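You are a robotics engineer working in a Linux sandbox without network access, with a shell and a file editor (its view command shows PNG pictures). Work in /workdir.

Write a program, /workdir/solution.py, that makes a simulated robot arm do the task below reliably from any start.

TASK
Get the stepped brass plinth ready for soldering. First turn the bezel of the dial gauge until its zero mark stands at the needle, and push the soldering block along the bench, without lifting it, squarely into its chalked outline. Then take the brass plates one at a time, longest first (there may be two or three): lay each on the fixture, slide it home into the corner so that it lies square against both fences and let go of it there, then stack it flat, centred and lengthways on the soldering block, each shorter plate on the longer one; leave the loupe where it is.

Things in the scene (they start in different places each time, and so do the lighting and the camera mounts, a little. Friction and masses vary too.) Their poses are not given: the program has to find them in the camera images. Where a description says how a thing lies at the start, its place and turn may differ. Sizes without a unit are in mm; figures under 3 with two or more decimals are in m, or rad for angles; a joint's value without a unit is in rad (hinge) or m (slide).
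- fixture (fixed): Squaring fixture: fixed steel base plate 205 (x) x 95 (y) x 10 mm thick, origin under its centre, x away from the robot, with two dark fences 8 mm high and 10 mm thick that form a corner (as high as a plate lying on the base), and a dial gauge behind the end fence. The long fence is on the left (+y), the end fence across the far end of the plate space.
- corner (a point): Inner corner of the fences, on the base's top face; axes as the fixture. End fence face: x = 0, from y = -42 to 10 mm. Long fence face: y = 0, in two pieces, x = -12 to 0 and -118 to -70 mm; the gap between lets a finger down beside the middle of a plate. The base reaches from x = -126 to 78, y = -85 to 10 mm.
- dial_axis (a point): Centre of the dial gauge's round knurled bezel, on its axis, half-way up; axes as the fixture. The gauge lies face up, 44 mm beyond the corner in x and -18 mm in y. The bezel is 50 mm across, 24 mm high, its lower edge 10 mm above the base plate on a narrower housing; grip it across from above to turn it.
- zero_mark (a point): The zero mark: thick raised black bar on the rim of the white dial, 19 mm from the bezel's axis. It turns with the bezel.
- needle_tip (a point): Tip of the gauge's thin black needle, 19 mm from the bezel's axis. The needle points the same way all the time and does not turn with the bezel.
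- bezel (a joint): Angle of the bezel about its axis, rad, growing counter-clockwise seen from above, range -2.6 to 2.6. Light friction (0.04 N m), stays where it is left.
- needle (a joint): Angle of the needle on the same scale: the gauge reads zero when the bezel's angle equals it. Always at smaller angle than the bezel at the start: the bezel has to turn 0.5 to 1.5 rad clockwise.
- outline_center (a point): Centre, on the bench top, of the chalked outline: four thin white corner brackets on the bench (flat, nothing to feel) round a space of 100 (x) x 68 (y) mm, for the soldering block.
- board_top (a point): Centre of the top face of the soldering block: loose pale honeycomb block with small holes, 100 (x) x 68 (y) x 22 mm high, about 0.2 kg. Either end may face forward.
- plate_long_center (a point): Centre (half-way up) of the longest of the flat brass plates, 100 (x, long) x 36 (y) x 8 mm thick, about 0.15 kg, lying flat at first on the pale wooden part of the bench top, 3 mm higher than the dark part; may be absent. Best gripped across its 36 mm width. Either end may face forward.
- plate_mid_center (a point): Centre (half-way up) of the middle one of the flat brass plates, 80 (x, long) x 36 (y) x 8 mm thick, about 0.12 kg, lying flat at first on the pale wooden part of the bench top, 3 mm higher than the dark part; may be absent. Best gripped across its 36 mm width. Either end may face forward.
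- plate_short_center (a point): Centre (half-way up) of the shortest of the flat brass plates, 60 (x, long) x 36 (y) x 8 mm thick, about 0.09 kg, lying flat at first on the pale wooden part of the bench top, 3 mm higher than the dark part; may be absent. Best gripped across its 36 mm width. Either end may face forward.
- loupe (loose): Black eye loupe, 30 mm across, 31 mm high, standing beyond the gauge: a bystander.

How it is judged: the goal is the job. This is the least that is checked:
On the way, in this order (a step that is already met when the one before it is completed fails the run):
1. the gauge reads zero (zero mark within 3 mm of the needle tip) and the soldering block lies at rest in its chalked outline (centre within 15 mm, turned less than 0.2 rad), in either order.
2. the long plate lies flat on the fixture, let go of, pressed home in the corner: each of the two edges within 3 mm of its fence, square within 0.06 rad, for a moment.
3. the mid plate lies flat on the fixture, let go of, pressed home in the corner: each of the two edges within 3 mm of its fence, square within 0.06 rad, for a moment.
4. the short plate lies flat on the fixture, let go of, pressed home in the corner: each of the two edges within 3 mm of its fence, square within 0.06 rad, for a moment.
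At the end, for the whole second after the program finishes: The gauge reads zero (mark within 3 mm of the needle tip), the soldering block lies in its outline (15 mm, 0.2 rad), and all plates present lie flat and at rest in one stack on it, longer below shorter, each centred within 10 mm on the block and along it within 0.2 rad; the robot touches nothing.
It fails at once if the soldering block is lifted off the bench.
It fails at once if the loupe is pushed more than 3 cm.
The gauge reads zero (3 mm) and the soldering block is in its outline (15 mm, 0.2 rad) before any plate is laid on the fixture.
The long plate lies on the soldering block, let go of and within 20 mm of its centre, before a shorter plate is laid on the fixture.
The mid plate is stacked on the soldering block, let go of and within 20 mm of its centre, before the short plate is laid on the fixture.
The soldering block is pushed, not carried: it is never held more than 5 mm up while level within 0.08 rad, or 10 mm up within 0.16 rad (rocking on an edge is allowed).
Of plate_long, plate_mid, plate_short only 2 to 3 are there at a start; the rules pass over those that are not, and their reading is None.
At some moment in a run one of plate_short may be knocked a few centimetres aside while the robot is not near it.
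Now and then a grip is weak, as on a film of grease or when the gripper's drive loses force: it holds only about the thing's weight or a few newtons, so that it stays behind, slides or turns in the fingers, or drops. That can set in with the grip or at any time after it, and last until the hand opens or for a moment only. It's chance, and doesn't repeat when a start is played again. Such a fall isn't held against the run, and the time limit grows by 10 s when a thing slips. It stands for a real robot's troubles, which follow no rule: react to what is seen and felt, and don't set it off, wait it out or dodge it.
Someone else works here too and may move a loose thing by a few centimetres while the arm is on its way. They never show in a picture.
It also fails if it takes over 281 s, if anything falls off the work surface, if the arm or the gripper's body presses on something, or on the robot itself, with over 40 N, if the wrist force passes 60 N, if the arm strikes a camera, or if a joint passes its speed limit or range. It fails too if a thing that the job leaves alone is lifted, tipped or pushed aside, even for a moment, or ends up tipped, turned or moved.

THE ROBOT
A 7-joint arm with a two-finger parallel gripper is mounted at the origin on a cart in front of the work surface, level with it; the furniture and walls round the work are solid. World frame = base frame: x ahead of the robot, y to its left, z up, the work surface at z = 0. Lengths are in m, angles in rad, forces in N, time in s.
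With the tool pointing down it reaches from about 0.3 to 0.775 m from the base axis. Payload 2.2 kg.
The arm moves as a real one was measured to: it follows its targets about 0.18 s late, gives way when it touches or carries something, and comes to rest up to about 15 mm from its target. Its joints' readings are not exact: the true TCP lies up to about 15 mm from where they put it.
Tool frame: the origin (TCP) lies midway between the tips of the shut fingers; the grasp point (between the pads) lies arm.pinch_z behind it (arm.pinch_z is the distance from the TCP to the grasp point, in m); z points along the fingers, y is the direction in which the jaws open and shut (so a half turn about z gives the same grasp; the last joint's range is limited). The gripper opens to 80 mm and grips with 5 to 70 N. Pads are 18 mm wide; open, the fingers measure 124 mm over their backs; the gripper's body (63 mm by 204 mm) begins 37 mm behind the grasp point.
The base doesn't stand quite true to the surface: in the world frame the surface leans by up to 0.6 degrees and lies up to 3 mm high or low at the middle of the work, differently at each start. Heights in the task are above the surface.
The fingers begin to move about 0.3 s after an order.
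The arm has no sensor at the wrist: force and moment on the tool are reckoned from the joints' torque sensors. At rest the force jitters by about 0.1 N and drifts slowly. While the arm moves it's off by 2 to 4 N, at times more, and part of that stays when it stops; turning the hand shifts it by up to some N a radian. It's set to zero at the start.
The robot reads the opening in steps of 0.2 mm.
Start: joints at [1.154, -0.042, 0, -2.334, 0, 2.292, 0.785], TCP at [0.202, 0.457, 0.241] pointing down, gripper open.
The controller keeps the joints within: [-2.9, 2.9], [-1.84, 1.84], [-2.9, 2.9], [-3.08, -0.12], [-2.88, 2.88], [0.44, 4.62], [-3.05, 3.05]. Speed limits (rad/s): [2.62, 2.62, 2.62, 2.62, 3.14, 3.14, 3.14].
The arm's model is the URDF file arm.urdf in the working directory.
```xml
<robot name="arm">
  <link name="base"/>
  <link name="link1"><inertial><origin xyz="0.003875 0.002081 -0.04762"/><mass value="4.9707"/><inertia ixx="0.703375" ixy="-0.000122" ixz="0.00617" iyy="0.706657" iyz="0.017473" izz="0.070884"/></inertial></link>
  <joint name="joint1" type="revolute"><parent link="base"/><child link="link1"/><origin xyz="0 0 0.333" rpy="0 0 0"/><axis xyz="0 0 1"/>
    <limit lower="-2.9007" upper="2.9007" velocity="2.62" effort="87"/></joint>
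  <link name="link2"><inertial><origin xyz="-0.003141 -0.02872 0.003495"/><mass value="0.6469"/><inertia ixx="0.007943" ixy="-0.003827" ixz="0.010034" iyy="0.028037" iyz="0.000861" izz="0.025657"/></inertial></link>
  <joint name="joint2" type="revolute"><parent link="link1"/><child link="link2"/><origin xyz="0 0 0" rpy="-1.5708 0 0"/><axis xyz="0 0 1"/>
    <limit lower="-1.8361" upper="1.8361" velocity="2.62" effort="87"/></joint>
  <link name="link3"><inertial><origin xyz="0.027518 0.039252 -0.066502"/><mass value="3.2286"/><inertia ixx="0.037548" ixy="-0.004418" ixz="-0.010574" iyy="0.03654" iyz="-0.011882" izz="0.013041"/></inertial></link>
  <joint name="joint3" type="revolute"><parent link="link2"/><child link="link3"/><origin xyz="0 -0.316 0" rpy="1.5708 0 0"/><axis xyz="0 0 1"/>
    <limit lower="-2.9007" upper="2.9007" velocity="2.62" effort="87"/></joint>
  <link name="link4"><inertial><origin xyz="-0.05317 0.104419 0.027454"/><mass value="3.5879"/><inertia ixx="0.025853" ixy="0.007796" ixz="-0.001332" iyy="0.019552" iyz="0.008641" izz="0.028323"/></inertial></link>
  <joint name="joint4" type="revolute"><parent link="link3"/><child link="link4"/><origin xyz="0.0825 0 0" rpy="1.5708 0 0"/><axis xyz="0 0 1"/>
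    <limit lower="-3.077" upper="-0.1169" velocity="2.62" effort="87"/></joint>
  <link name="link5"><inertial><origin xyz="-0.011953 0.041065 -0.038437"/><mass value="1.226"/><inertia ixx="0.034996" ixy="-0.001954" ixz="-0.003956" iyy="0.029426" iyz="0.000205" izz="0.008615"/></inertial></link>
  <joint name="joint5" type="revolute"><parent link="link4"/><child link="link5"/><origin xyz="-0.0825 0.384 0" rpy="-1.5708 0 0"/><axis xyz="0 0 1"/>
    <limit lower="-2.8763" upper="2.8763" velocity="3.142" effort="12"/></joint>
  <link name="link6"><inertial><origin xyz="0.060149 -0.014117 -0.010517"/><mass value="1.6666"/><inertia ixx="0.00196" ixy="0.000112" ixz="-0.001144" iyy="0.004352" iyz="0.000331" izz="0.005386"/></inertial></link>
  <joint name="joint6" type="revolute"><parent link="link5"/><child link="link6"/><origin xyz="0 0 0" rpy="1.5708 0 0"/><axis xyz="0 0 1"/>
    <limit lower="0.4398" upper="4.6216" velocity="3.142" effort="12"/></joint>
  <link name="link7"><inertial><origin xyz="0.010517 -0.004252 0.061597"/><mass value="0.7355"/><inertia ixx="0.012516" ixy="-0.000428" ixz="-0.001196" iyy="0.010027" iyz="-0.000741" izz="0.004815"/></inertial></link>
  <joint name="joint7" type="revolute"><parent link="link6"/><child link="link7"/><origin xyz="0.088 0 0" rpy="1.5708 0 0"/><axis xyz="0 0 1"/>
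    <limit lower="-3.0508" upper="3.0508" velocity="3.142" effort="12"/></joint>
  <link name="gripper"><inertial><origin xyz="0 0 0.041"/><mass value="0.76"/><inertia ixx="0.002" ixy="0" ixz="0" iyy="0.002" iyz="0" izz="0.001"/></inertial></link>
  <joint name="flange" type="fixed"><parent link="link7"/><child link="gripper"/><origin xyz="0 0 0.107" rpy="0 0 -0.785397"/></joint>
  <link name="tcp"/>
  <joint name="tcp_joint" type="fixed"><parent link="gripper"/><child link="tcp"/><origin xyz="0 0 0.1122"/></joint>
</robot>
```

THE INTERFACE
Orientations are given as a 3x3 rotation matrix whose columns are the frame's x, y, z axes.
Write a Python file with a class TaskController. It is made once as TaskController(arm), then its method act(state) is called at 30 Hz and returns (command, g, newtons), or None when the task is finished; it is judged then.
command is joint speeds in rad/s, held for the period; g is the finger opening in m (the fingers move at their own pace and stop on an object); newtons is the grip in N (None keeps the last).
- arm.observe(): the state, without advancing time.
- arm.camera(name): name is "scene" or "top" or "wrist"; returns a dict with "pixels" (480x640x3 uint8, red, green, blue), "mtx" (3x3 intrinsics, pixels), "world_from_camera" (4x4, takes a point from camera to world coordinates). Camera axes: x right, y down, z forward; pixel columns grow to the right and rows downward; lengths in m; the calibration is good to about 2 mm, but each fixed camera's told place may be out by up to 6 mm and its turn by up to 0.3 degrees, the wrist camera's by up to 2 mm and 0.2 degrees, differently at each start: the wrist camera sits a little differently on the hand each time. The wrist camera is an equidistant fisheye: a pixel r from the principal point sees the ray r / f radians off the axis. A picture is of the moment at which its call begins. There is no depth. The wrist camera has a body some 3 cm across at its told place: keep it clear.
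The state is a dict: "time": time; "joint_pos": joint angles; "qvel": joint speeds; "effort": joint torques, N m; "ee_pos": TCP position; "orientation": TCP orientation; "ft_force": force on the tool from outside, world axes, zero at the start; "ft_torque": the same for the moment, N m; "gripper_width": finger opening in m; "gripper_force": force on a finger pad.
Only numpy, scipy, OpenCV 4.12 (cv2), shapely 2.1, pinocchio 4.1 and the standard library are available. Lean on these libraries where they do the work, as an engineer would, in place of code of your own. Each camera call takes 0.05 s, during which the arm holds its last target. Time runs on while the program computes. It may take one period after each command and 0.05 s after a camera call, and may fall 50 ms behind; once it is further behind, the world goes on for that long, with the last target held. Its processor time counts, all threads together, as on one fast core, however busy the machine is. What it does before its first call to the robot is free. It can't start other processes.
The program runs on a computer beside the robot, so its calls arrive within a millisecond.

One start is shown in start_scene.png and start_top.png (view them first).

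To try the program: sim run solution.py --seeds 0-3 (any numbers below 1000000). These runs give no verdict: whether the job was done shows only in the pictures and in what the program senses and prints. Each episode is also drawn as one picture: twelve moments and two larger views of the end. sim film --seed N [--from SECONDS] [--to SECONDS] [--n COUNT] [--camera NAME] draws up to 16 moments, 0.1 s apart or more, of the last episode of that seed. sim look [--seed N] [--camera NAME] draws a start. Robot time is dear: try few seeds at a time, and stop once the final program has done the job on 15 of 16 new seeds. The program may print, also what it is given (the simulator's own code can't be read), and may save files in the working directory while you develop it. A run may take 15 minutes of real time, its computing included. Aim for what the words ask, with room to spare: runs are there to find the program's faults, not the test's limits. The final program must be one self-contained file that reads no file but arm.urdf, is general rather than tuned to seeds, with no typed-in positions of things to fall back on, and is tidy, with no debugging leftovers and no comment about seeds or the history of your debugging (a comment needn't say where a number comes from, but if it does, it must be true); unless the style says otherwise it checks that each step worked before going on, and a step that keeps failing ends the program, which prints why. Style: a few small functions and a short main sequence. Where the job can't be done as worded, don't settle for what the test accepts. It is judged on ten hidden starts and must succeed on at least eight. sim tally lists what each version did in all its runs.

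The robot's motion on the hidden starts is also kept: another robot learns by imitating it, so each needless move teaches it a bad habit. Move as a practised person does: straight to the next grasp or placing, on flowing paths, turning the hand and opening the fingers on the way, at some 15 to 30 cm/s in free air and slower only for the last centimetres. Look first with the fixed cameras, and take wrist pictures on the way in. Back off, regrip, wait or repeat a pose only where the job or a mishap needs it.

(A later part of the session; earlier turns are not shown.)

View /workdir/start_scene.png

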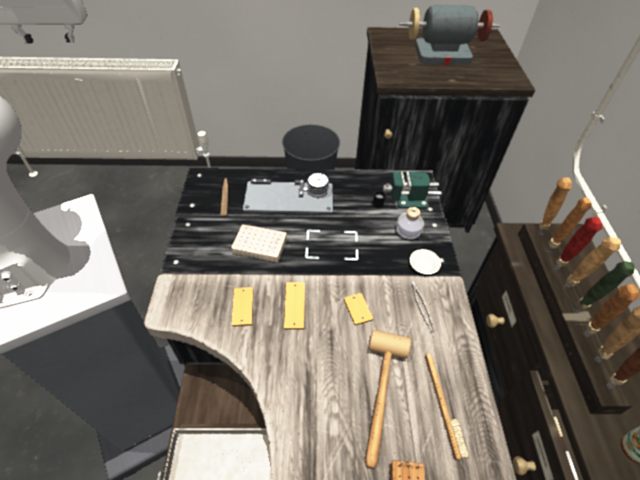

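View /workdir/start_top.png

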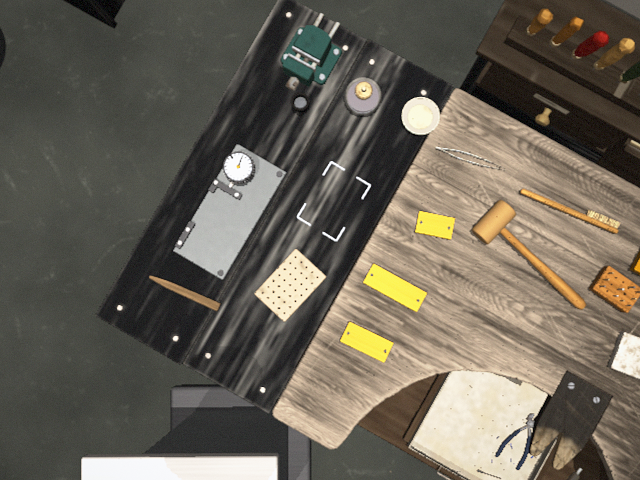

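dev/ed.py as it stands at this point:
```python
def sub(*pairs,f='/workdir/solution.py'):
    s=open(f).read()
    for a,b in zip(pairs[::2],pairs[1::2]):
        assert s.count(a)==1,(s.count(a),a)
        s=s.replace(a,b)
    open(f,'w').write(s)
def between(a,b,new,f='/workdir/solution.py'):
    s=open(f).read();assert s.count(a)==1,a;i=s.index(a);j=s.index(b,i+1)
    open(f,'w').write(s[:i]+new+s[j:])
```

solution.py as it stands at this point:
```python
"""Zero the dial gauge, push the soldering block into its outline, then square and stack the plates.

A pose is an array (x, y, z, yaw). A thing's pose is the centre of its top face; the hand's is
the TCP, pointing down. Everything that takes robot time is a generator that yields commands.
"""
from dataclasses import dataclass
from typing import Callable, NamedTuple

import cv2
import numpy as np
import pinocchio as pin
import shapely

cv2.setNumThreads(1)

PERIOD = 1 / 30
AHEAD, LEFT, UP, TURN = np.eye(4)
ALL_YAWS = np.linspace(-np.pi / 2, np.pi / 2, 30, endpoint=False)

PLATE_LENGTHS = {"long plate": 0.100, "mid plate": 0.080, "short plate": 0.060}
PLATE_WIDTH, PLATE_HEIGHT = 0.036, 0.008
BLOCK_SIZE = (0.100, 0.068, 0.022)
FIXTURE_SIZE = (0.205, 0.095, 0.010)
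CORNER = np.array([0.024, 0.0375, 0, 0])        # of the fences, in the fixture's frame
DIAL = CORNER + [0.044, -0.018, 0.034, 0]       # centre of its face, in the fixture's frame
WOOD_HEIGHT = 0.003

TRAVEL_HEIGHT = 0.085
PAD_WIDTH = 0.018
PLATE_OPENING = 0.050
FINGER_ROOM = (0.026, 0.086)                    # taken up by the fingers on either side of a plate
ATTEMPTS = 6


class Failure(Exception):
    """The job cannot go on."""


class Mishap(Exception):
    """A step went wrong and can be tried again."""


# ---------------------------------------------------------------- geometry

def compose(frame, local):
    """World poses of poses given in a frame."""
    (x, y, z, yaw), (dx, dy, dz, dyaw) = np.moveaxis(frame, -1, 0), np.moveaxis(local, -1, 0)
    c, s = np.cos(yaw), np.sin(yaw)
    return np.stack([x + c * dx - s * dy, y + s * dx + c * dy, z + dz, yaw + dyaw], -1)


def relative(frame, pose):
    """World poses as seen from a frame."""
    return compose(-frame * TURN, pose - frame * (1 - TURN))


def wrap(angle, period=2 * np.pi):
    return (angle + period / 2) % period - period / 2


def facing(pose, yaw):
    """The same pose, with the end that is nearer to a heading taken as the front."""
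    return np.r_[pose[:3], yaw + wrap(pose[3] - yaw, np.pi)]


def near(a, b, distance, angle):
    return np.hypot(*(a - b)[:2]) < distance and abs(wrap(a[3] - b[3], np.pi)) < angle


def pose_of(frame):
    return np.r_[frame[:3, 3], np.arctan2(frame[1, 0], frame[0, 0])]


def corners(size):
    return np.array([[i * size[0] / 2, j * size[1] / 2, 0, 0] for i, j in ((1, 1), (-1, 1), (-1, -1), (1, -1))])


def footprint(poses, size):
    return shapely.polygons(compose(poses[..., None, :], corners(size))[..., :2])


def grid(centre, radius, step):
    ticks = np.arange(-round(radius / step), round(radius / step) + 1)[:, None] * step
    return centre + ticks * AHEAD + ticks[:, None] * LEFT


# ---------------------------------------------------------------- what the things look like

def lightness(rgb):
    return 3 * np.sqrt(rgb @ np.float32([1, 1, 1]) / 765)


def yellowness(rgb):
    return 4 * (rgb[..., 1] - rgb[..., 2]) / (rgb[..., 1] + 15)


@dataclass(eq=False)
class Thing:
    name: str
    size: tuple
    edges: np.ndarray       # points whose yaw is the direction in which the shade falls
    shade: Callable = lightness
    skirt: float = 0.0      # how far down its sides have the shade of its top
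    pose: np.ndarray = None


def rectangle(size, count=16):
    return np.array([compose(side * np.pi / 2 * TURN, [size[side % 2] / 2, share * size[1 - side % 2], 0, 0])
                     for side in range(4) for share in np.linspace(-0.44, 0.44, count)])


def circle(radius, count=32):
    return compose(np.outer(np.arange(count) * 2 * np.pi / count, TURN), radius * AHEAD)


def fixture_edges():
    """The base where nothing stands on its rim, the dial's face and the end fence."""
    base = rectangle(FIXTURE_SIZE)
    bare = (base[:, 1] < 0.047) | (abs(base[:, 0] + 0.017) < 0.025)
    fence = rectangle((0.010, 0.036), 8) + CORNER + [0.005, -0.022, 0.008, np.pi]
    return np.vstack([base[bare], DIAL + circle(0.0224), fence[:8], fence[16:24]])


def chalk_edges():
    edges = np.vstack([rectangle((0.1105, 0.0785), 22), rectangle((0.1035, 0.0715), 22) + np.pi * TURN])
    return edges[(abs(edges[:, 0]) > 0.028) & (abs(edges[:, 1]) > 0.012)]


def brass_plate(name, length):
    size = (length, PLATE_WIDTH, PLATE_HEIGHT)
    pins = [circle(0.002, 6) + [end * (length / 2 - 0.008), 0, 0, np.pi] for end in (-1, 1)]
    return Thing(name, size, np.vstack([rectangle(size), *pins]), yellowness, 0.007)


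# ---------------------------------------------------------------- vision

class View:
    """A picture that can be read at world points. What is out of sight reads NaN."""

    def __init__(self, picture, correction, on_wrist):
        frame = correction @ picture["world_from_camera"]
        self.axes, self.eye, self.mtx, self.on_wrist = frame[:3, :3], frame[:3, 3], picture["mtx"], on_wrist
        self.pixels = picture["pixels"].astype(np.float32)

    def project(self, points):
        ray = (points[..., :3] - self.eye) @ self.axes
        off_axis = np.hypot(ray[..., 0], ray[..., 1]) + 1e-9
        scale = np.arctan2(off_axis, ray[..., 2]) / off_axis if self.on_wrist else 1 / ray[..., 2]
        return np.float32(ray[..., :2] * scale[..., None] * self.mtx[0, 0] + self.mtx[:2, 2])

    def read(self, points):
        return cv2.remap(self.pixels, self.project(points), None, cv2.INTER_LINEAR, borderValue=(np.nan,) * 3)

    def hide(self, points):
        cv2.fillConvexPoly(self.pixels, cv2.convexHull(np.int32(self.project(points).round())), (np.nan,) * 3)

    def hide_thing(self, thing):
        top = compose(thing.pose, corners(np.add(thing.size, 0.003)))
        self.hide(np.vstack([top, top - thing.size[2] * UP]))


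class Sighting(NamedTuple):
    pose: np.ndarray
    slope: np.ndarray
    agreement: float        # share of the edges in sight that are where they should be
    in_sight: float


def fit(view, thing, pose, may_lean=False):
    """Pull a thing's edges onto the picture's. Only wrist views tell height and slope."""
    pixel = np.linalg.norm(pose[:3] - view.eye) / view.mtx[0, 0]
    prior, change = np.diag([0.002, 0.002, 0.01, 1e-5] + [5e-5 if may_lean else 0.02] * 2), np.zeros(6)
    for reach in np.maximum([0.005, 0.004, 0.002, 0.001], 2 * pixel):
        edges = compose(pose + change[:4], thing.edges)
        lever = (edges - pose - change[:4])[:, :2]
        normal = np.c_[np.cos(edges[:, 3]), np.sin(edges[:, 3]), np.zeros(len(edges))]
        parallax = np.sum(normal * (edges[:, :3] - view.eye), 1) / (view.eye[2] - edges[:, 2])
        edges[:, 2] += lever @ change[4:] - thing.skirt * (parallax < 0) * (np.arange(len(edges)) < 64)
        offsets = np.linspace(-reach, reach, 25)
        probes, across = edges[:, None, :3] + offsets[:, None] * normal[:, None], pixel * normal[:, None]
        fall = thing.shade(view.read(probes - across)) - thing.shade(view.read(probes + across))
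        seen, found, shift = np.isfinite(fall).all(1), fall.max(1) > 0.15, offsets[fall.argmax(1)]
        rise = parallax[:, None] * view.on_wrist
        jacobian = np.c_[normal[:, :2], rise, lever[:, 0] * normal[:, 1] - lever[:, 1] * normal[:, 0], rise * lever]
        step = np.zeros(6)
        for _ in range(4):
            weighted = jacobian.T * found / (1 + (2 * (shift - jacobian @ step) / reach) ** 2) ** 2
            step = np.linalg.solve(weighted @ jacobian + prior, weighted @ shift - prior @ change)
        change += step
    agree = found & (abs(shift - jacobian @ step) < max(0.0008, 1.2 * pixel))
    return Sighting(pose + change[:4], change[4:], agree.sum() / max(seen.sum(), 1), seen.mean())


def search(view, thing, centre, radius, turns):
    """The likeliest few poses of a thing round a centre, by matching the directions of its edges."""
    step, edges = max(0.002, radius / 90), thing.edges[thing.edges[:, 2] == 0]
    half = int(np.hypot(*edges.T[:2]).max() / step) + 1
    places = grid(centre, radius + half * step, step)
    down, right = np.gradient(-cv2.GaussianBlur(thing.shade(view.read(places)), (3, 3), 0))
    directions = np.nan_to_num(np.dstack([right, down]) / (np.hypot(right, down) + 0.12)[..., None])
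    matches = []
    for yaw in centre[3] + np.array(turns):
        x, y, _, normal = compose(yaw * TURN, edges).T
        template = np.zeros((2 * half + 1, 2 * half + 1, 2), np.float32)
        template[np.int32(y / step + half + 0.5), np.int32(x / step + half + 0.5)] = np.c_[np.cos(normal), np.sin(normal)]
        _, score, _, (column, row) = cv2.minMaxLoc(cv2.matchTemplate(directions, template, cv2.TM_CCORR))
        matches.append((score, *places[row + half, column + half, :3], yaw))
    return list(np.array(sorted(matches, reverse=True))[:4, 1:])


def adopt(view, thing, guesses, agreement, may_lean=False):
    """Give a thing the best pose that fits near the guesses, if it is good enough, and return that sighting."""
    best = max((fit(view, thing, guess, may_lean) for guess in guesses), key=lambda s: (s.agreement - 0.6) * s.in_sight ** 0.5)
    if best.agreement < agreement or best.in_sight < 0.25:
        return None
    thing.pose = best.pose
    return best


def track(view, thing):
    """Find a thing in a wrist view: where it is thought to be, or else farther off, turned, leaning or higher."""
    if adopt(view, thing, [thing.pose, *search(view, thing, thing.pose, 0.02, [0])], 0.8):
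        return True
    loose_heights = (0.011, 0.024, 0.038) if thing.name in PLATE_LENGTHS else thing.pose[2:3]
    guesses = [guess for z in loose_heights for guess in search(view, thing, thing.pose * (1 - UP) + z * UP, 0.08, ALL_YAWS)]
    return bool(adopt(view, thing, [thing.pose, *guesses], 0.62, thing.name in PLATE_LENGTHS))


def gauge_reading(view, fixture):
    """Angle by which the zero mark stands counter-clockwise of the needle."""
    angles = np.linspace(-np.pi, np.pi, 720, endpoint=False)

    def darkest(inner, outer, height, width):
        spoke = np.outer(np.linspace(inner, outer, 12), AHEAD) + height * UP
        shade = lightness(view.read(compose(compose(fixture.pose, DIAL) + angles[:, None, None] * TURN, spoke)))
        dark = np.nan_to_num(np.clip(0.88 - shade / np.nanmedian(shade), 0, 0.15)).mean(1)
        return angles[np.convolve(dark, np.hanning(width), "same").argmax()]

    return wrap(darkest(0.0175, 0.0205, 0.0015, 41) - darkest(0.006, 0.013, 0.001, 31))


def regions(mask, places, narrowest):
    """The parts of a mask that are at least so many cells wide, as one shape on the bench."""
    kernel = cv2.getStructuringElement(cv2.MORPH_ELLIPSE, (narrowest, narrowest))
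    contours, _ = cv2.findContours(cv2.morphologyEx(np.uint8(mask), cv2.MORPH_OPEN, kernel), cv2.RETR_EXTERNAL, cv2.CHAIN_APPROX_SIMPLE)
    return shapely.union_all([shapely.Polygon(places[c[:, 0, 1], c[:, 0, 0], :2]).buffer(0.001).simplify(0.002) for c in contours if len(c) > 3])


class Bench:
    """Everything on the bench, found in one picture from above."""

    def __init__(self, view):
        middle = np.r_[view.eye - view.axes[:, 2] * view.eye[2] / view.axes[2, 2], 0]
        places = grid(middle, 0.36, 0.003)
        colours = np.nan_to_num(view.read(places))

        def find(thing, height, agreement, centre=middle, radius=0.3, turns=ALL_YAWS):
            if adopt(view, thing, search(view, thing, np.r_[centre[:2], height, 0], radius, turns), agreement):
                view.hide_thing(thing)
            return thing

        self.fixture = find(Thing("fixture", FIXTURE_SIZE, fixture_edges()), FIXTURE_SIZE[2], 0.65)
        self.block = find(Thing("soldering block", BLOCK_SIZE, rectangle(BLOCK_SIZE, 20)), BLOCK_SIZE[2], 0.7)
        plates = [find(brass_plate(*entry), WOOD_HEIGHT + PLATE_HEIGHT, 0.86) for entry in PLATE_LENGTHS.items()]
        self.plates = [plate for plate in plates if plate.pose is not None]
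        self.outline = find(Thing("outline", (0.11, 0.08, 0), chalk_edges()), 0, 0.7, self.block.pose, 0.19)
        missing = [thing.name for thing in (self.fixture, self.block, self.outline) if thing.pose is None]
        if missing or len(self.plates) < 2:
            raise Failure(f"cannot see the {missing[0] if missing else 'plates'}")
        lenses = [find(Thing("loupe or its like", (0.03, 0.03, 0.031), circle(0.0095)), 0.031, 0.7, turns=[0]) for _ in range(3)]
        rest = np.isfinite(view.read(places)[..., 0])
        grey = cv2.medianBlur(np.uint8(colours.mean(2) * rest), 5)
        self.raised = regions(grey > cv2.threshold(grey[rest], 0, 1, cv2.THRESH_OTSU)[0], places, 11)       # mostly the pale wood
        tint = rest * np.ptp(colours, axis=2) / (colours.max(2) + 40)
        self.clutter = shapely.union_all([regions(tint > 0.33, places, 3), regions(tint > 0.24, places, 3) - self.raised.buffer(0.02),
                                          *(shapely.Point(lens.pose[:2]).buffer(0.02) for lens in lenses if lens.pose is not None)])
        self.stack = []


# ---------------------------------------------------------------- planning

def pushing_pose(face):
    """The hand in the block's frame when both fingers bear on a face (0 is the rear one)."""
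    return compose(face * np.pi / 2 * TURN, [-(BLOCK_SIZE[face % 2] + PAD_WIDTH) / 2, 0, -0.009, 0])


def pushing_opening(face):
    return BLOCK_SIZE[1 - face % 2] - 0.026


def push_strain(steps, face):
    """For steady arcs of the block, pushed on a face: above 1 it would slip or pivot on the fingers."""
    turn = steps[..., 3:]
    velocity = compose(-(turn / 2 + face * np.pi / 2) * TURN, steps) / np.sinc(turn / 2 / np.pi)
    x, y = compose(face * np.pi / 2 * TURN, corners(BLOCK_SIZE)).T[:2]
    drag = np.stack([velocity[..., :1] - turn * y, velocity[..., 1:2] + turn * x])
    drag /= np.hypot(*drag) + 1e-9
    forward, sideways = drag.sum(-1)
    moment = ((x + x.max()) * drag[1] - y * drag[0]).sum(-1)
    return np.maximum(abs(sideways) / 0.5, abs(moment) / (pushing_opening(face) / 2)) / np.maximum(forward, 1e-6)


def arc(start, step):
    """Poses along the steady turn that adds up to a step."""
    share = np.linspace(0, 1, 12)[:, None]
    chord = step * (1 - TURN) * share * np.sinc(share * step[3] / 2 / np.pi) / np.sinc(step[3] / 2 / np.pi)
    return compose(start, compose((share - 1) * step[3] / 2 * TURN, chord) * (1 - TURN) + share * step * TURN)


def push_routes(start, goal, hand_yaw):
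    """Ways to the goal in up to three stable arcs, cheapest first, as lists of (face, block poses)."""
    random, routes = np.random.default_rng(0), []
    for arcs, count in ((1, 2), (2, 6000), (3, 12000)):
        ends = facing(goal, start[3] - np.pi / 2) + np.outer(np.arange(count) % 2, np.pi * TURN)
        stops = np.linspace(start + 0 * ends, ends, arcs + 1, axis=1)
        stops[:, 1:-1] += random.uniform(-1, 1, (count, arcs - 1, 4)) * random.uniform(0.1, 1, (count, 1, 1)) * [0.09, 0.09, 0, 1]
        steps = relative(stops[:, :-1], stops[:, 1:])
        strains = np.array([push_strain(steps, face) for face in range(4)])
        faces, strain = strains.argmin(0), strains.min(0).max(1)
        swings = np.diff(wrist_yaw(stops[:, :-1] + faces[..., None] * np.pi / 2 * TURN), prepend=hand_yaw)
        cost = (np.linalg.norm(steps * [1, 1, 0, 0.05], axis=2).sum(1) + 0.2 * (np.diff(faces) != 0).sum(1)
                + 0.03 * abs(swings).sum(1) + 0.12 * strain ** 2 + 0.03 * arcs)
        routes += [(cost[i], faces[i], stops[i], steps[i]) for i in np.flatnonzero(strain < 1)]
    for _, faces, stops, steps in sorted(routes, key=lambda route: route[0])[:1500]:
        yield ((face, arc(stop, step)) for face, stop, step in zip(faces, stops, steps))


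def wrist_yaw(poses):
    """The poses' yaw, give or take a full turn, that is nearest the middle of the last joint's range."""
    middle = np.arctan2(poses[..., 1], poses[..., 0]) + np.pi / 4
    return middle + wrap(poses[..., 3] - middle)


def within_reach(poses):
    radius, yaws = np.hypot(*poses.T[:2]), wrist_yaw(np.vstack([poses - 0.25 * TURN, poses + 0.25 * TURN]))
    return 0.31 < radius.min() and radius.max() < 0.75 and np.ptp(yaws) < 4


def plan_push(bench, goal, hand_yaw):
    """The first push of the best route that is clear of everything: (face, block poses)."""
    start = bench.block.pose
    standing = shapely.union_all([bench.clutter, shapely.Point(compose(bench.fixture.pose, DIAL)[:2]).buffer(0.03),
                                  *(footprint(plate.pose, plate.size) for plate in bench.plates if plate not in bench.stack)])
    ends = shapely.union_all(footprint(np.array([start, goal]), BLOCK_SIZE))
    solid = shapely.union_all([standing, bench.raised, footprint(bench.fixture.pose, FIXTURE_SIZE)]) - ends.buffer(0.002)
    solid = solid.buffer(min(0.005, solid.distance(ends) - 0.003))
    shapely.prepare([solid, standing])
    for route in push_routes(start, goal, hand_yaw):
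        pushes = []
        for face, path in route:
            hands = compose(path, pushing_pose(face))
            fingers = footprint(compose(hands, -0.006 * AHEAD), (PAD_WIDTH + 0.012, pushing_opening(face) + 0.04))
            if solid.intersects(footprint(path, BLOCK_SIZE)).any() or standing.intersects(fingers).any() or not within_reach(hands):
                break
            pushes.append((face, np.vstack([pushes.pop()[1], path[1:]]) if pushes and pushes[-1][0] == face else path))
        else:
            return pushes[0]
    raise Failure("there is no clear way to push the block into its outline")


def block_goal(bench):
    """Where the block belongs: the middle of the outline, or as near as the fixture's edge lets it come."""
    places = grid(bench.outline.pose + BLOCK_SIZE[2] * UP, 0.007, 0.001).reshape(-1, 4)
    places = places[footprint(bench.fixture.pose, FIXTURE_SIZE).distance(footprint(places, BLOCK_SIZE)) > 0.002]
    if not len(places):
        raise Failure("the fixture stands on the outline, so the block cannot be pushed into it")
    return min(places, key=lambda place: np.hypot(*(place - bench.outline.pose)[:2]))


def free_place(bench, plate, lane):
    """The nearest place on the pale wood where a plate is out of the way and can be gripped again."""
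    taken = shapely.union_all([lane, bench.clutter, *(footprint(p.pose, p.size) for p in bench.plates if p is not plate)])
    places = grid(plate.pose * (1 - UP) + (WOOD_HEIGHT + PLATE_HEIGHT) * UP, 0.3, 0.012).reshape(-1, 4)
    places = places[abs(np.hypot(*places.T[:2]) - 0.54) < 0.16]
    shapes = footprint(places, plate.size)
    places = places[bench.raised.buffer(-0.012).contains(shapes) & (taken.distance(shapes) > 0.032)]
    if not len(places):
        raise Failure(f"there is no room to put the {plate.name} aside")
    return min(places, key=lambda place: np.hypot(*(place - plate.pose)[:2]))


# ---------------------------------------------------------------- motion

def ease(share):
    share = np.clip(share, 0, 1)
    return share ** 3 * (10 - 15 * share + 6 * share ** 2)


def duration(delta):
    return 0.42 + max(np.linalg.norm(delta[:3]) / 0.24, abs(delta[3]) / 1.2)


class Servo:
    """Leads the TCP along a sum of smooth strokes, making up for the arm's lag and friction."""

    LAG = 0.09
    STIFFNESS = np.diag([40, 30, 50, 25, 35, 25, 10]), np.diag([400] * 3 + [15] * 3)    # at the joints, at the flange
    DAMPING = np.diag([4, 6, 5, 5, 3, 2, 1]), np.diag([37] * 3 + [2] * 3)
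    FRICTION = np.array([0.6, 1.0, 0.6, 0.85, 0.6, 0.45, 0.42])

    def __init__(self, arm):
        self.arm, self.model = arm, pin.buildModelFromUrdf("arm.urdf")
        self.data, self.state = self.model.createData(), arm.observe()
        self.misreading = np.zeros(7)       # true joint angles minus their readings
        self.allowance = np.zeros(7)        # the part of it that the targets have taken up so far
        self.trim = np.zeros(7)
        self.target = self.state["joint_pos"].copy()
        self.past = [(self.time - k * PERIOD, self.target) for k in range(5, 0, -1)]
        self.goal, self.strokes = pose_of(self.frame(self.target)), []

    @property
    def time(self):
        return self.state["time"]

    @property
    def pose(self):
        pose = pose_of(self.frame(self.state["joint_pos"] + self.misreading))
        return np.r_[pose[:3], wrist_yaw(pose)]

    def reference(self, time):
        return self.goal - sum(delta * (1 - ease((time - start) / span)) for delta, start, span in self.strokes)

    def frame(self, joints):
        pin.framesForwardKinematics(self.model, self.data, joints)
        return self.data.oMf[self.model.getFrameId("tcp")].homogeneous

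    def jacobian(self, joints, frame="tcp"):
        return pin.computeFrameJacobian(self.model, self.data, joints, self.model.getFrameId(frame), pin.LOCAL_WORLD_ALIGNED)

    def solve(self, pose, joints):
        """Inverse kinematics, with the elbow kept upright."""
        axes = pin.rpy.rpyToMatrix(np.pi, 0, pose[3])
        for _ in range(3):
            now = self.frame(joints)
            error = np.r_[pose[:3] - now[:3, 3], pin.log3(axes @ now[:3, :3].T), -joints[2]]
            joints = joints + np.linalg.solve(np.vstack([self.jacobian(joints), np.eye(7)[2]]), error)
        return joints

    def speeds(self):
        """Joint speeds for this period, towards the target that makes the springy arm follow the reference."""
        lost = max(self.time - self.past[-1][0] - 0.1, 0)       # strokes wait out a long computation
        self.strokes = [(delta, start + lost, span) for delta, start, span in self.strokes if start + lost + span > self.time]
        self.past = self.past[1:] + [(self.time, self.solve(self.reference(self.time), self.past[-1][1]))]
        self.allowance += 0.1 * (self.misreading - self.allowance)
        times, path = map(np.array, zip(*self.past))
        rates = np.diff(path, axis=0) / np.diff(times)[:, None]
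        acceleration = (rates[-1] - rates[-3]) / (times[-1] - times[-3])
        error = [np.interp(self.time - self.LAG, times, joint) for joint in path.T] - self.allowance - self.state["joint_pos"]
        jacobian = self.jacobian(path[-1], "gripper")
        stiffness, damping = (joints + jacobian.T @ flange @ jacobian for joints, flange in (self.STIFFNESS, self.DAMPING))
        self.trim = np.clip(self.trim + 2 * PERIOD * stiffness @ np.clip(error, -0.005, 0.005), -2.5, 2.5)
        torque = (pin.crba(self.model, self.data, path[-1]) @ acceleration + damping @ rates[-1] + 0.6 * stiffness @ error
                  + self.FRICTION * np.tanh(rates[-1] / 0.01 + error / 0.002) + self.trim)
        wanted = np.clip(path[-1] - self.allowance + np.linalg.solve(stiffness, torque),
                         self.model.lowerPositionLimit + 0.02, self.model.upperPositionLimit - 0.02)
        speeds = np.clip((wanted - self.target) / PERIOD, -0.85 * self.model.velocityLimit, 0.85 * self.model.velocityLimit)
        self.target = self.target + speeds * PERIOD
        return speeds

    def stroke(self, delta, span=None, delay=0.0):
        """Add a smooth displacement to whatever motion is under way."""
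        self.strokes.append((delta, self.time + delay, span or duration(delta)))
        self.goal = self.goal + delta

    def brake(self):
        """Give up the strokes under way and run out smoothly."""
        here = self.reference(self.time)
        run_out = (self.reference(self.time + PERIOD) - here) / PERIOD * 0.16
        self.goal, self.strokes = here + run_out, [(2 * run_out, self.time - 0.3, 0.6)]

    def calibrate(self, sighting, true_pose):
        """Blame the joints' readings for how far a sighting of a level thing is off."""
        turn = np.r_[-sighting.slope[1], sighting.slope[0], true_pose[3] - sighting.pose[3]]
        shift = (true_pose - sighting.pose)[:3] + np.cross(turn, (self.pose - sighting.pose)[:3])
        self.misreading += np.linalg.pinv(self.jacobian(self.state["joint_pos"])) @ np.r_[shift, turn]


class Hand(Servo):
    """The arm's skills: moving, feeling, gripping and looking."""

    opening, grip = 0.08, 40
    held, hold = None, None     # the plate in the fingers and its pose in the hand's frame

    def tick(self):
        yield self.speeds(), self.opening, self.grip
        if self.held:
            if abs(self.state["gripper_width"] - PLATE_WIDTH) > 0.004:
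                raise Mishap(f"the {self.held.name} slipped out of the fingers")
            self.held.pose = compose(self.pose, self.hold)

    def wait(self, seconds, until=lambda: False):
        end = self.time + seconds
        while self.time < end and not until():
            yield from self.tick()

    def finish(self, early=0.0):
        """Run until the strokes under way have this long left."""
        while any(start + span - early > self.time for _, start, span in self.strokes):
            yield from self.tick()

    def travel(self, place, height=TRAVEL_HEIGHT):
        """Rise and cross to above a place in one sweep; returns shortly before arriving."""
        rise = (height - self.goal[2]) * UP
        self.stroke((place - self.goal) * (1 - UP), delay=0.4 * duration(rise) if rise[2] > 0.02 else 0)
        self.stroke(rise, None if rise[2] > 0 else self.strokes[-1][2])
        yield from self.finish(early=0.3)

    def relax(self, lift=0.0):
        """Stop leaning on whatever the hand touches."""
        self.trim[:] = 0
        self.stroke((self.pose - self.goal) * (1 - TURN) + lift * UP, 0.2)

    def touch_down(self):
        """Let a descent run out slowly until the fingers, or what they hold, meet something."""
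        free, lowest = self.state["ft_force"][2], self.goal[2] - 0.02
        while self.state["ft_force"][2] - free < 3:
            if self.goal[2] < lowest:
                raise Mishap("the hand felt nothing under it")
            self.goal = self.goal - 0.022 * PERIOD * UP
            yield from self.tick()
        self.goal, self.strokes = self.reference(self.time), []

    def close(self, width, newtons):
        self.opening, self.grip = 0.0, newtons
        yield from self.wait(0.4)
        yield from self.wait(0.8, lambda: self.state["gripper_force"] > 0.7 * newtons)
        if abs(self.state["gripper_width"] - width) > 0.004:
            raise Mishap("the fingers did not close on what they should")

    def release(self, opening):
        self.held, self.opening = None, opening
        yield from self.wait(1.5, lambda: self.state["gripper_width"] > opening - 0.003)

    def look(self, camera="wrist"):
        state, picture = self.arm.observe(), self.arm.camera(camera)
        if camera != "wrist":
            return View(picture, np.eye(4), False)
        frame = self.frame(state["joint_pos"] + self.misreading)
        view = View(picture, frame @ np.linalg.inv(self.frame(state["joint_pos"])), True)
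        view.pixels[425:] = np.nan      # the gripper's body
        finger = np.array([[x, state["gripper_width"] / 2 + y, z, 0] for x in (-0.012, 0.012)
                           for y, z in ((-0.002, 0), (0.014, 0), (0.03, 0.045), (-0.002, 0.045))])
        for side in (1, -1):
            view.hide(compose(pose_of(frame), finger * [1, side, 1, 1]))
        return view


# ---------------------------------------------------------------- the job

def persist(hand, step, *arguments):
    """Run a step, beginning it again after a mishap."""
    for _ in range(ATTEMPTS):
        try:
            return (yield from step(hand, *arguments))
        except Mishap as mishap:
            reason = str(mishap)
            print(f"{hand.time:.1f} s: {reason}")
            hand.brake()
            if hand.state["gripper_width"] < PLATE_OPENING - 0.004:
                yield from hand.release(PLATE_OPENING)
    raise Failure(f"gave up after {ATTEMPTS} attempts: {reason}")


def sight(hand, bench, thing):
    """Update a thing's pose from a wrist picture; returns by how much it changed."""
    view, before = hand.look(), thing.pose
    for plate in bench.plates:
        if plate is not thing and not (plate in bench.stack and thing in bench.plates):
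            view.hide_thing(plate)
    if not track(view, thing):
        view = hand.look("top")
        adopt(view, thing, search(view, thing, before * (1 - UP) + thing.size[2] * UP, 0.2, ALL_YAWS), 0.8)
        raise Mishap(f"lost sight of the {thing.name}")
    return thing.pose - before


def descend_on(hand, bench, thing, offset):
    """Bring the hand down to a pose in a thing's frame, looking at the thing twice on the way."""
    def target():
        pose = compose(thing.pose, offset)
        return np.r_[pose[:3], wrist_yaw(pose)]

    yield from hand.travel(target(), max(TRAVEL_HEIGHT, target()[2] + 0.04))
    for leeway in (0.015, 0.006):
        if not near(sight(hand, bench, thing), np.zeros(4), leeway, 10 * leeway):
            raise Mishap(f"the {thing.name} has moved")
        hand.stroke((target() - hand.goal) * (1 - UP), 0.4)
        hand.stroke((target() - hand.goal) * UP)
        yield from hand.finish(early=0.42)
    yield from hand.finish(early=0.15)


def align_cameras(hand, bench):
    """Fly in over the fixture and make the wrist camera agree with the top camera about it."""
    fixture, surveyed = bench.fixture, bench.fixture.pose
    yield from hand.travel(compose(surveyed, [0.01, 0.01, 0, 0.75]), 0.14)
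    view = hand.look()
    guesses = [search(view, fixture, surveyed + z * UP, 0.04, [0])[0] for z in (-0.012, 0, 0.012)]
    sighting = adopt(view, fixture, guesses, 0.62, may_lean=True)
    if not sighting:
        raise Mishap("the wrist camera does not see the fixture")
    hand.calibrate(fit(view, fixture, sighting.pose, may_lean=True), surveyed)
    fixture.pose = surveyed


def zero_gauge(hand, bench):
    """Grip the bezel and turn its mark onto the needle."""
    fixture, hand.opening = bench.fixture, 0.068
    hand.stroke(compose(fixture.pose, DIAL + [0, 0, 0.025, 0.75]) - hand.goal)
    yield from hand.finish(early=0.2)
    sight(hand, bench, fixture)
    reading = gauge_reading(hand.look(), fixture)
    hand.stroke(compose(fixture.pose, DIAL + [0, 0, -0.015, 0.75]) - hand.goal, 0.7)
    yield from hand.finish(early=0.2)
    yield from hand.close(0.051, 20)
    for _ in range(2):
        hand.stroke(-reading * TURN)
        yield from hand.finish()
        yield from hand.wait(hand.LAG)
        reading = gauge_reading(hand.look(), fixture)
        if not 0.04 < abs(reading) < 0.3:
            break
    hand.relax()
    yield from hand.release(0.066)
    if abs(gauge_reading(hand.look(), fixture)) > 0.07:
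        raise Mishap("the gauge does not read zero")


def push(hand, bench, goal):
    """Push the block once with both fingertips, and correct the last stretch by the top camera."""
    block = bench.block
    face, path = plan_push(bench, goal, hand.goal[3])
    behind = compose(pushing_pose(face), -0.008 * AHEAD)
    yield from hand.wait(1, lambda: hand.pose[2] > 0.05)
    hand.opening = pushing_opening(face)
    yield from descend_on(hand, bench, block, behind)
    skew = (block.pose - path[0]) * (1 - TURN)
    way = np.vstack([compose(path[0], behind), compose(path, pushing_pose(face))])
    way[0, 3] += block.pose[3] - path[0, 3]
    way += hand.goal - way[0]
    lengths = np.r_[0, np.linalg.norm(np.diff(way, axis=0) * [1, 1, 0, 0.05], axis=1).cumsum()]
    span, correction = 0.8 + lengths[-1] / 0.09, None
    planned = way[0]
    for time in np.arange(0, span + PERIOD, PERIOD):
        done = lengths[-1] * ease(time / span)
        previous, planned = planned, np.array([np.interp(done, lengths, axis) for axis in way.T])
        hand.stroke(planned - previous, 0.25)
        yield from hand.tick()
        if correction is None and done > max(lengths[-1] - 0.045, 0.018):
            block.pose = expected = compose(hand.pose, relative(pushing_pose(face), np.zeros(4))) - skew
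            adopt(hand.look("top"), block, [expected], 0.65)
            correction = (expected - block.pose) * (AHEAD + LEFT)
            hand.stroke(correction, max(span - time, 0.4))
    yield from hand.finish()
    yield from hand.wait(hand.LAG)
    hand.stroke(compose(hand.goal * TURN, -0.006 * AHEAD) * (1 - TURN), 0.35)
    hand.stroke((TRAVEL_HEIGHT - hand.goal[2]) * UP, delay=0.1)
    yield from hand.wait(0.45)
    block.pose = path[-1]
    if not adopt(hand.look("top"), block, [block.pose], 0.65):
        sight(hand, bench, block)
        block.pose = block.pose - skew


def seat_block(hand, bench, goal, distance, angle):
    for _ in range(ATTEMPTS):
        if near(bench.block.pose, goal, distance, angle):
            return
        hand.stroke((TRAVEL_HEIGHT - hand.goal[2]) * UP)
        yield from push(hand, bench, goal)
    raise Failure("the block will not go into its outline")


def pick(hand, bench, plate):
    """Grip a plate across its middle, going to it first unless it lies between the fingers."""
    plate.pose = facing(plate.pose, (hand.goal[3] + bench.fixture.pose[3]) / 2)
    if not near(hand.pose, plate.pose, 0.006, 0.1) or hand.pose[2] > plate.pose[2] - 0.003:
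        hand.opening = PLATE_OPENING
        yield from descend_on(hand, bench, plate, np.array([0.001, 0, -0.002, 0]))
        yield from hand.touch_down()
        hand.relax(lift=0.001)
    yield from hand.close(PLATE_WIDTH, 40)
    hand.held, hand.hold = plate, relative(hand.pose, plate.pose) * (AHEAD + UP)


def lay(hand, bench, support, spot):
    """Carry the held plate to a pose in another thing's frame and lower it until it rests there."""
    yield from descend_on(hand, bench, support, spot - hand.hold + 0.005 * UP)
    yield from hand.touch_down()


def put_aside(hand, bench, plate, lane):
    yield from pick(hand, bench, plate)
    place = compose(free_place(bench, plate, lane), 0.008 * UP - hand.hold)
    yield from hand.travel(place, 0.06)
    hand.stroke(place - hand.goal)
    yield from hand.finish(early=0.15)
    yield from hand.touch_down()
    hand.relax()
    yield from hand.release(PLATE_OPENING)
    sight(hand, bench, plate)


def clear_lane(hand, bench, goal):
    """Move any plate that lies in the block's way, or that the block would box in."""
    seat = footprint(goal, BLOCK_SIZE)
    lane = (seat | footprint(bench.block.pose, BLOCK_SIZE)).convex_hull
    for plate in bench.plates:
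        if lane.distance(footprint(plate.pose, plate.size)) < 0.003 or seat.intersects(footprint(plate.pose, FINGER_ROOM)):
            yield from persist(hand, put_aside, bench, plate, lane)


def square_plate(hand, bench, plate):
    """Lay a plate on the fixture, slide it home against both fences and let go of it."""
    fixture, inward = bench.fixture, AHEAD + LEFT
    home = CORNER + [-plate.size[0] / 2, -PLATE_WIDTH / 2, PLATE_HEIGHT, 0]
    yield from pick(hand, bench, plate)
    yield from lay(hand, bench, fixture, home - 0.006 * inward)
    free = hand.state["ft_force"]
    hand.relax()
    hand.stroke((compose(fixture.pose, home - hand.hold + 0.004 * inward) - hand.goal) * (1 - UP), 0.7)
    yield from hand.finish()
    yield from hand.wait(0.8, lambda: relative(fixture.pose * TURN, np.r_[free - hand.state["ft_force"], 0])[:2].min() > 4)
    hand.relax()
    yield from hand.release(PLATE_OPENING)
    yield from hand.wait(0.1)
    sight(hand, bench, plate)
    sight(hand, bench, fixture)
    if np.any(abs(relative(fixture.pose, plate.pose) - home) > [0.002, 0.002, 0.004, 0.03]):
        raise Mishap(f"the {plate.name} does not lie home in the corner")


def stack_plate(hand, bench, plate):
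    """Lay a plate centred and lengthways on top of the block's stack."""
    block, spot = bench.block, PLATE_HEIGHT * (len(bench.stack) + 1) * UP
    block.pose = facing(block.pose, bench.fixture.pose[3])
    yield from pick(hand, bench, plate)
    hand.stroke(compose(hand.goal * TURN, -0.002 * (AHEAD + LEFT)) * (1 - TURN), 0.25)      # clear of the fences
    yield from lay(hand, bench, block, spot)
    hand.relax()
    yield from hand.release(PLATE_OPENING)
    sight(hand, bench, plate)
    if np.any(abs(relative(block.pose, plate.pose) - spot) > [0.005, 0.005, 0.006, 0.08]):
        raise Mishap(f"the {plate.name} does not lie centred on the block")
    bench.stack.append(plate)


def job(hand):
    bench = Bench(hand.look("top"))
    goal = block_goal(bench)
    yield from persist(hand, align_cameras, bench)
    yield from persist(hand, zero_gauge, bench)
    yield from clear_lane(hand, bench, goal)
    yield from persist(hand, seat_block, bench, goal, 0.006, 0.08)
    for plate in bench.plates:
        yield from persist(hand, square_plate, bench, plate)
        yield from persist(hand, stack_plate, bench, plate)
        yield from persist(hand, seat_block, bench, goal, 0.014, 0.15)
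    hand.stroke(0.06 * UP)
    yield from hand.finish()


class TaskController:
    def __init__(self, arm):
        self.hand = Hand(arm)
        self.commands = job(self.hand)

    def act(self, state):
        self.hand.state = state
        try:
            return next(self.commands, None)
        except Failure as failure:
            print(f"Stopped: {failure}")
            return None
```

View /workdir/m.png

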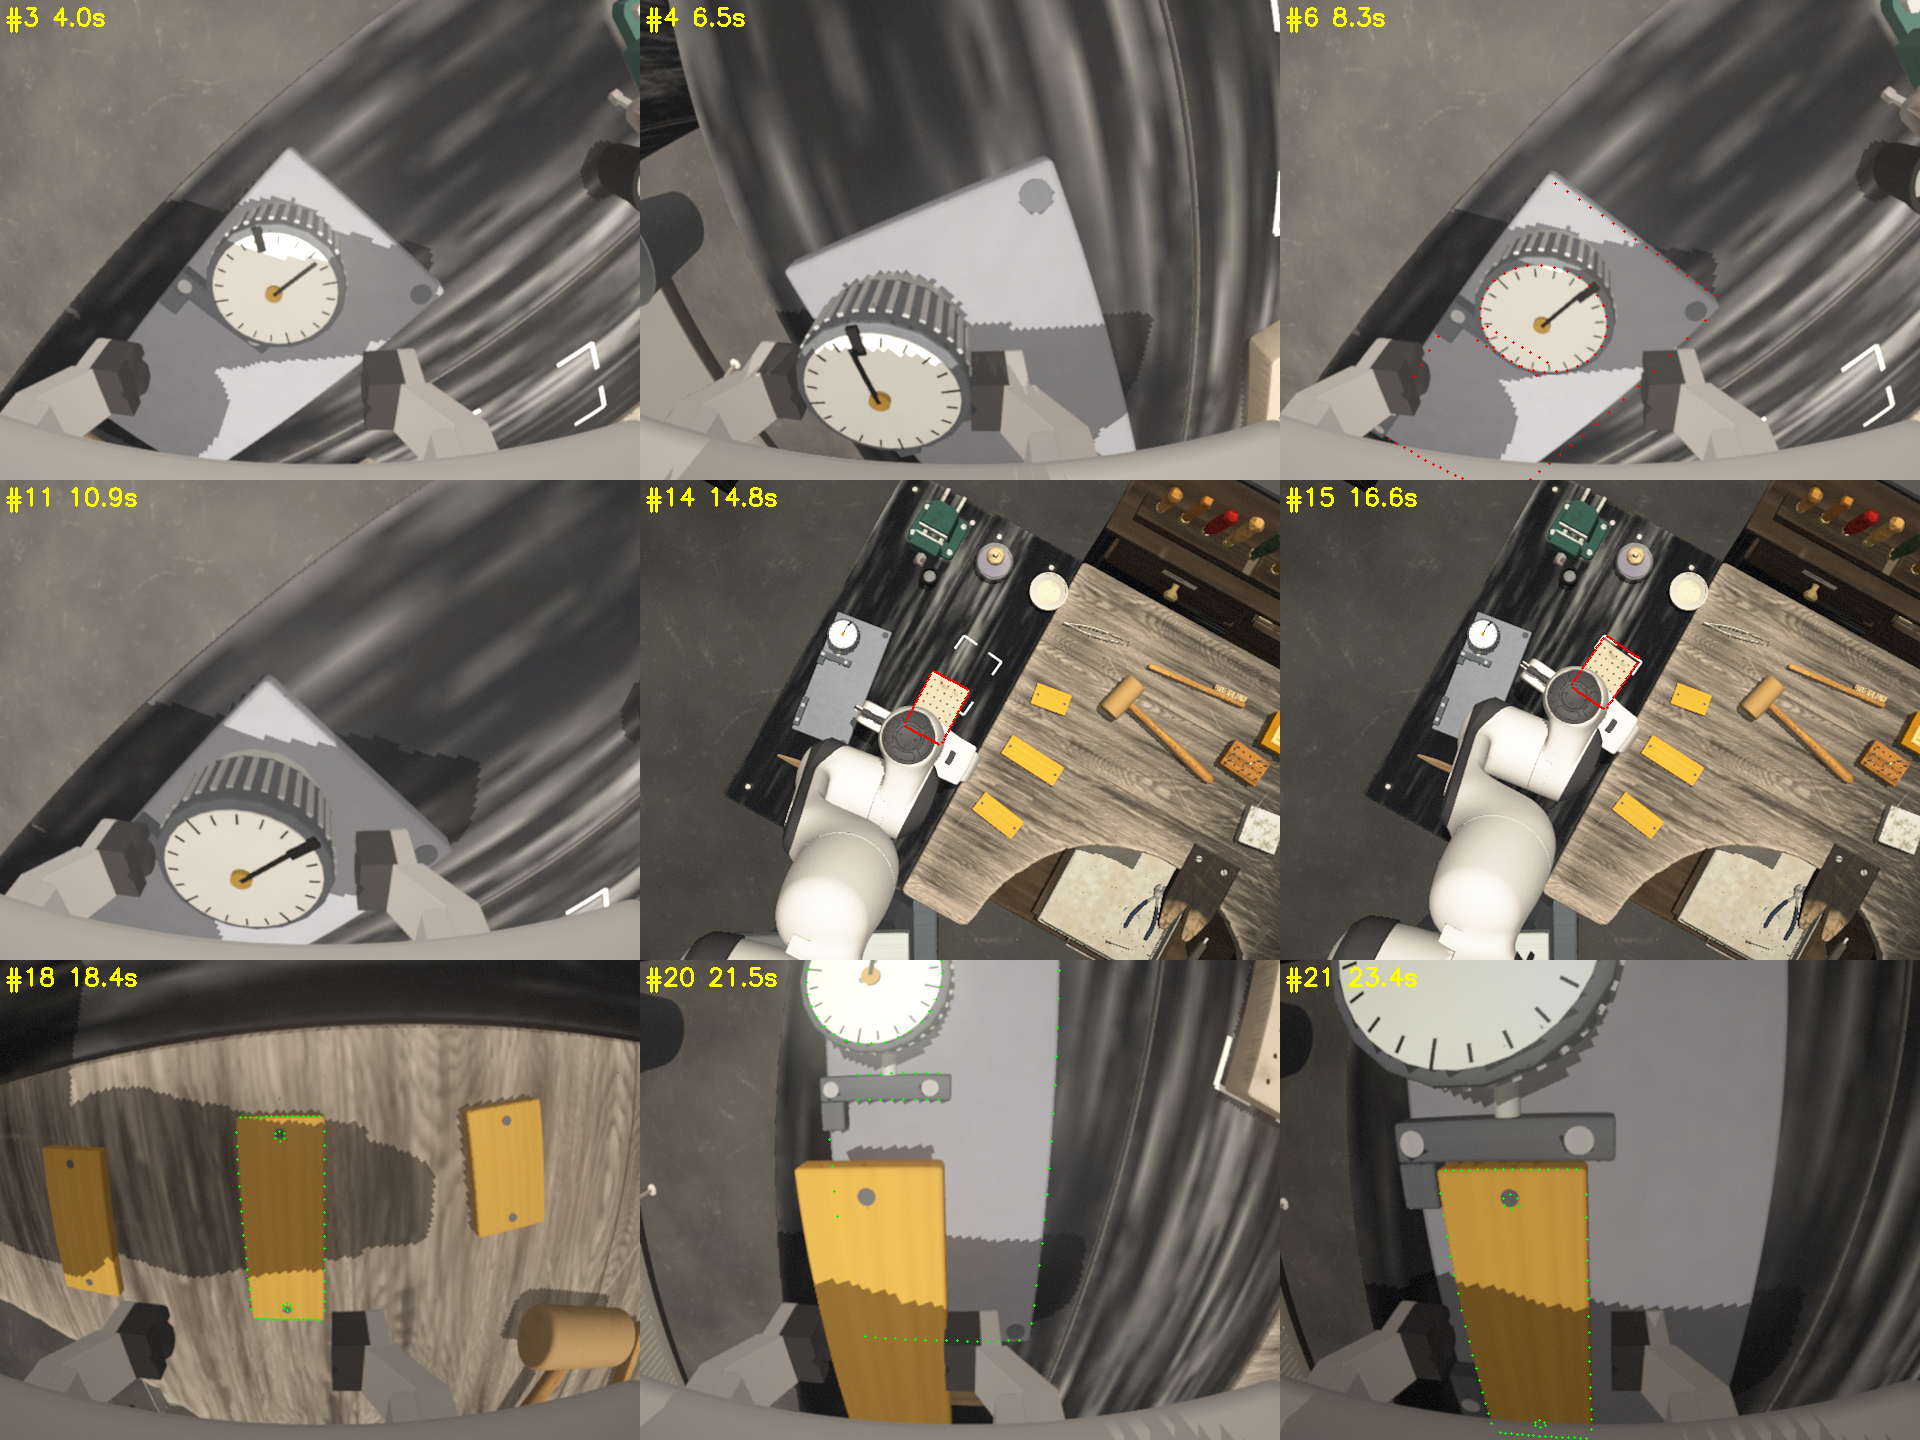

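```bash
cd /workdir/dev && python3 - <<'E'
from ed import *
between('    def speeds(self):','    def stroke(','''    def speeds(self):
        """Joint speeds for this period, towards the target that makes the springy arm follow the reference."""
        lost = max(self.time - self.past[-1][0] - 0.1, 0)       # strokes wait out a long computation
        self.strokes = [(delta, start + lost, span) for delta, start, span in self.strokes if start + lost + span > self.time]
        before, joints, after = (self.solve(self.reference(self.time + k * PERIOD), self.past[-1][1]) for k in (-1, 0, 1))
        rate, acceleration = (after - before) / (2 * PERIOD), (after - 2 * joints + before) / PERIOD ** 2
        self.past = self.past[1:] + [(self.time, joints, rate)]
        self.allowance += 0.1 * (self.misreading - self.allowance)
        times, *history = map(np.array, zip(*self.past))
        due, due_rate = ([np.interp(self.time - self.LAG, times, joint) for joint in values.T] for values in history)
        error, rate_error = due - self.allowance - self.state["joint_pos"], due_rate - self.state["qvel"]
        jacobian = self.jacobian(joints, "gripper")
        stiffness, damping = (own + jacobian.T @ flange @ jacobian for own, flange in (self.STIFFNESS, self.DAMPING))
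        self.trim = np.clip(self.trim + G[0] * PERIOD * stiffness @ np.clip(error, -0.005, 0.005), -2.5, 2.5)
        torque = (pin.crba(self.model, self.data, joints) @ acceleration + damping @ (rate + G[3] * rate_error)
                  + G[1] * stiffness @ error + self.FRICTION * np.tanh(rate / 0.01 + error / G[2]) + self.trim
                  + self.jacobian(joints)[:3].T @ self.force)
        wanted = np.clip(joints - self.allowance + np.linalg.solve(stiffness, torque),
                         self.model.lowerPositionLimit + 0.02, self.model.upperPositionLimit - 0.02)
        speeds = np.clip((wanted - self.target) / PERIOD, -0.85 * self.model.velocityLimit, 0.85 * self.model.velocityLimit)
        self.target = self.target + speeds * PERIOD
        return speeds

''')
sub('LAG = 0.09','LAG = 0.1','self.target) for k in range(5','self.target, np.zeros(7)) for k in range(5',
'        self.trim = np.zeros(7)\n','        self.trim = np.zeros(7)\n        self.force = np.zeros(3)            # to be exerted at the TCP\n',
'        self.data, self.state =','        self.model.armature = np.full(7, 0.07)\n        self.data, self.state =')
E
cd ..; cat > dev/tm.py <<'E'
import sys;sys.path.insert(0,'.')
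from solution import *
import solution as S
from multiprocessing import Pool
np.set_printoptions(precision=1,suppress=True,linewidth=200)
class Sim:
    def __init__(s,k):
        s.m=pin.buildModelFromUrdf('arm.urdf');s.d=s.m.createData();s.q=np.array([1.154,-.042,0,-2.334,0,2.292,.785]);s.v=np.zeros(7);s.t=0;s.tg=s.q.copy();s.h=[s.tg]*20
        s.F=k*np.array([.73,1.2,.7,1,.8,.57,.51]);s.b=np.array([-.43,-.83,0,.6,0,0,0]);s.f=np.zeros(7)
    def observe(s): return dict(time=s.t,joint_pos=s.q.copy(),qvel=s.v+np.random.randn(7)*.0015)
    def step(s,u,n=10):
        dt=1/300
        J=pin.computeFrameJacobian(s.m,s.d,s.q,s.m.getFrameId('gripper'),pin.LOCAL_WORLD_ALIGNED);K,D=(a+J.T@b@J for a,b in(Hand.STIFFNESS,Hand.DAMPING))
        Mi=np.linalg.inv(pin.crba(s.m,s.d,s.q)+np.diag([.05,.15,.1,.05,.08,.08,.045])+dt*D)
        for _ in range(n):
            s.tg=s.tg+u*dt;s.h=s.h[1:]+[s.tg];v=s.v+dt*Mi@(K@(s.h[0]-s.q)-D@s.v-s.b+s.f)
            for _ in range(3):
                for j in range(7):
                    f=min(max(s.f[j]-v[j]/Mi[j,j]/dt,-s.F[j]),s.F[j]);v=v+Mi[j]*dt*(f-s.f[j]);s.f[j]=f
            s.v=v;s.q=s.q+v*dt;s.t+=dt
def ev(G):
  S.G=G;o=str(G)
  for k in(.7,1,1.3):
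    s=Sim(k);h=Hand(s);E=[]
    for p in[[.58,-.06,.15,0],[.62,-.06,.04,.3],[.62,-.06,.04,-.8],[.4,-.15,.1,-.3],[.4,-.15,.01,-.3],[.42,-.36,.085,1],[.425,-.365,.01,1],[.425,-.365,.012,1],[.425,-.365,.085,1],[.53,-.02,.085,-.4],[.53,-.02,.015,-.4]]:
        h.stroke(np.array(p)-h.goal);n=int(h.strokes[-1][2]*30);e=[]
        for i in range(n+20):
            s.step(h.speeds())
            if i==n//3: s.step(np.zeros(7),15)
            h.state=s.observe();e.append(h.pose-h.reference(h.time-h.LAG))
        d=np.linalg.norm(np.array(e)[:,:3],axis=1)*1e3;E.append([d.max(),d[n-6:n+6].max(),d[n+12:].max()])
    o+=f' | {np.mean(E,0)} {np.max(E,0)}'
  return o
if __name__=='__main__':
  print(*Pool(4).map(ev,[(2,.6,.002,0),(2,.2,.002,0),(2,.6,.002,.5),(2,.6,.002,1),(2,1,.002,1),(3,1,.003,.8),(1,.5,.002,.6),(1,.5,.001,.6),(2,.3,.002,.5),(2,.3,.004,.5),(4,1,.002,.7),(1,1,.002,.7)]),sep='\n')
E
OMP_NUM_THREADS=1 python3 dev/tm.py
```

```text
(2, 0.6, 0.002, 0) | [2.1 1.4 0.7] [3.6 2.3 1.2] | [2.2 1.4 0.6] [3.4 2.2 1.1] | [3.3 2.3 1.3] [5.8 4.8 2.3]
(2, 0.2, 0.002, 0) | [2.  1.3 0.7] [3.2 2.2 1. ] | [2.1 1.3 0.9] [3.4 1.9 1.4] | [4.  2.9 1.7] [5.8 5.5 3.5]
(2, 0.6, 0.002, 0.5) | [1.7 1.  0.5] [2.9 1.9 1. ] | [2.  1.  0.7] [3.2 1.4 1.2] | [3.  2.  1.3] [5.  3.6 2.5]
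(2, 0.6, 0.002, 1) | [1.7 0.9 0.5] [3.  1.7 0.6] | [1.9 0.9 0.6] [3.2 1.4 1.2] | [2.9 1.9 1.3] [4.5 3.1 2.7]
(2, 1, 0.002, 1) | [1.8 1.  0.4] [3.4 2.1 0.7] | [1.9 1.1 0.7] [3.1 1.7 1. ] | [2.7 1.7 1. ] [4.4 2.4 1.8]
(3, 1, 0.003, 0.8) | [2.  1.1 0.4] [3.4 2.  0.6] | [2.  1.1 0.6] [3.3 1.8 1.1] | [2.5 1.5 1. ] [4.  2.4 1.6]
(1, 0.5, 0.002, 0.6) | [1.6 1.  0.6] [2.9 1.5 0.8] | [2.1 1.  0.9] [3.5 1.4 1.2] | [3.5 2.4 1.8] [6.7 4.4 3.1]
(1, 0.5, 0.001, 0.6) | [1.5 1.  0.4] [2.7 1.8 0.7] | [2.1 1.  0.7] [3.5 1.3 1. ] | [3.4 2.3 1.6] [6.4 4.3 3. ]
(2, 0.3, 0.002, 0.5) | [1.8 1.  0.6] [3.2 2.1 0.8] | [2.  1.  0.9] [3.1 1.3 1.3] | [3.4 2.4 1.6] [5.6 4.3 3.4]
(2, 0.3, 0.004, 0.5) | [2.1 1.2 0.7] [4.2 2.2 1. ] | [2.1 1.1 1. ] [3.1 1.5 1.5] | [3.4 2.5 1.8] [5.4 4.3 3.3]
(4, 1, 0.002, 0.7) | [2.  1.1 0.4] [3.6 2.  0.8] | [2.1 1.1 0.5] [3.6 1.9 0.8] | [2.5 1.5 0.9] [4.1 2.5 1.5]
(1, 1, 0.002, 0.7) | [1.9 1.1 0.5] [3.4 1.8 0.8] | [2.  1.1 0.7] [3.4 1.7 1.1] | [3.  1.8 1.2] [5.3 3.2 2.2]
```

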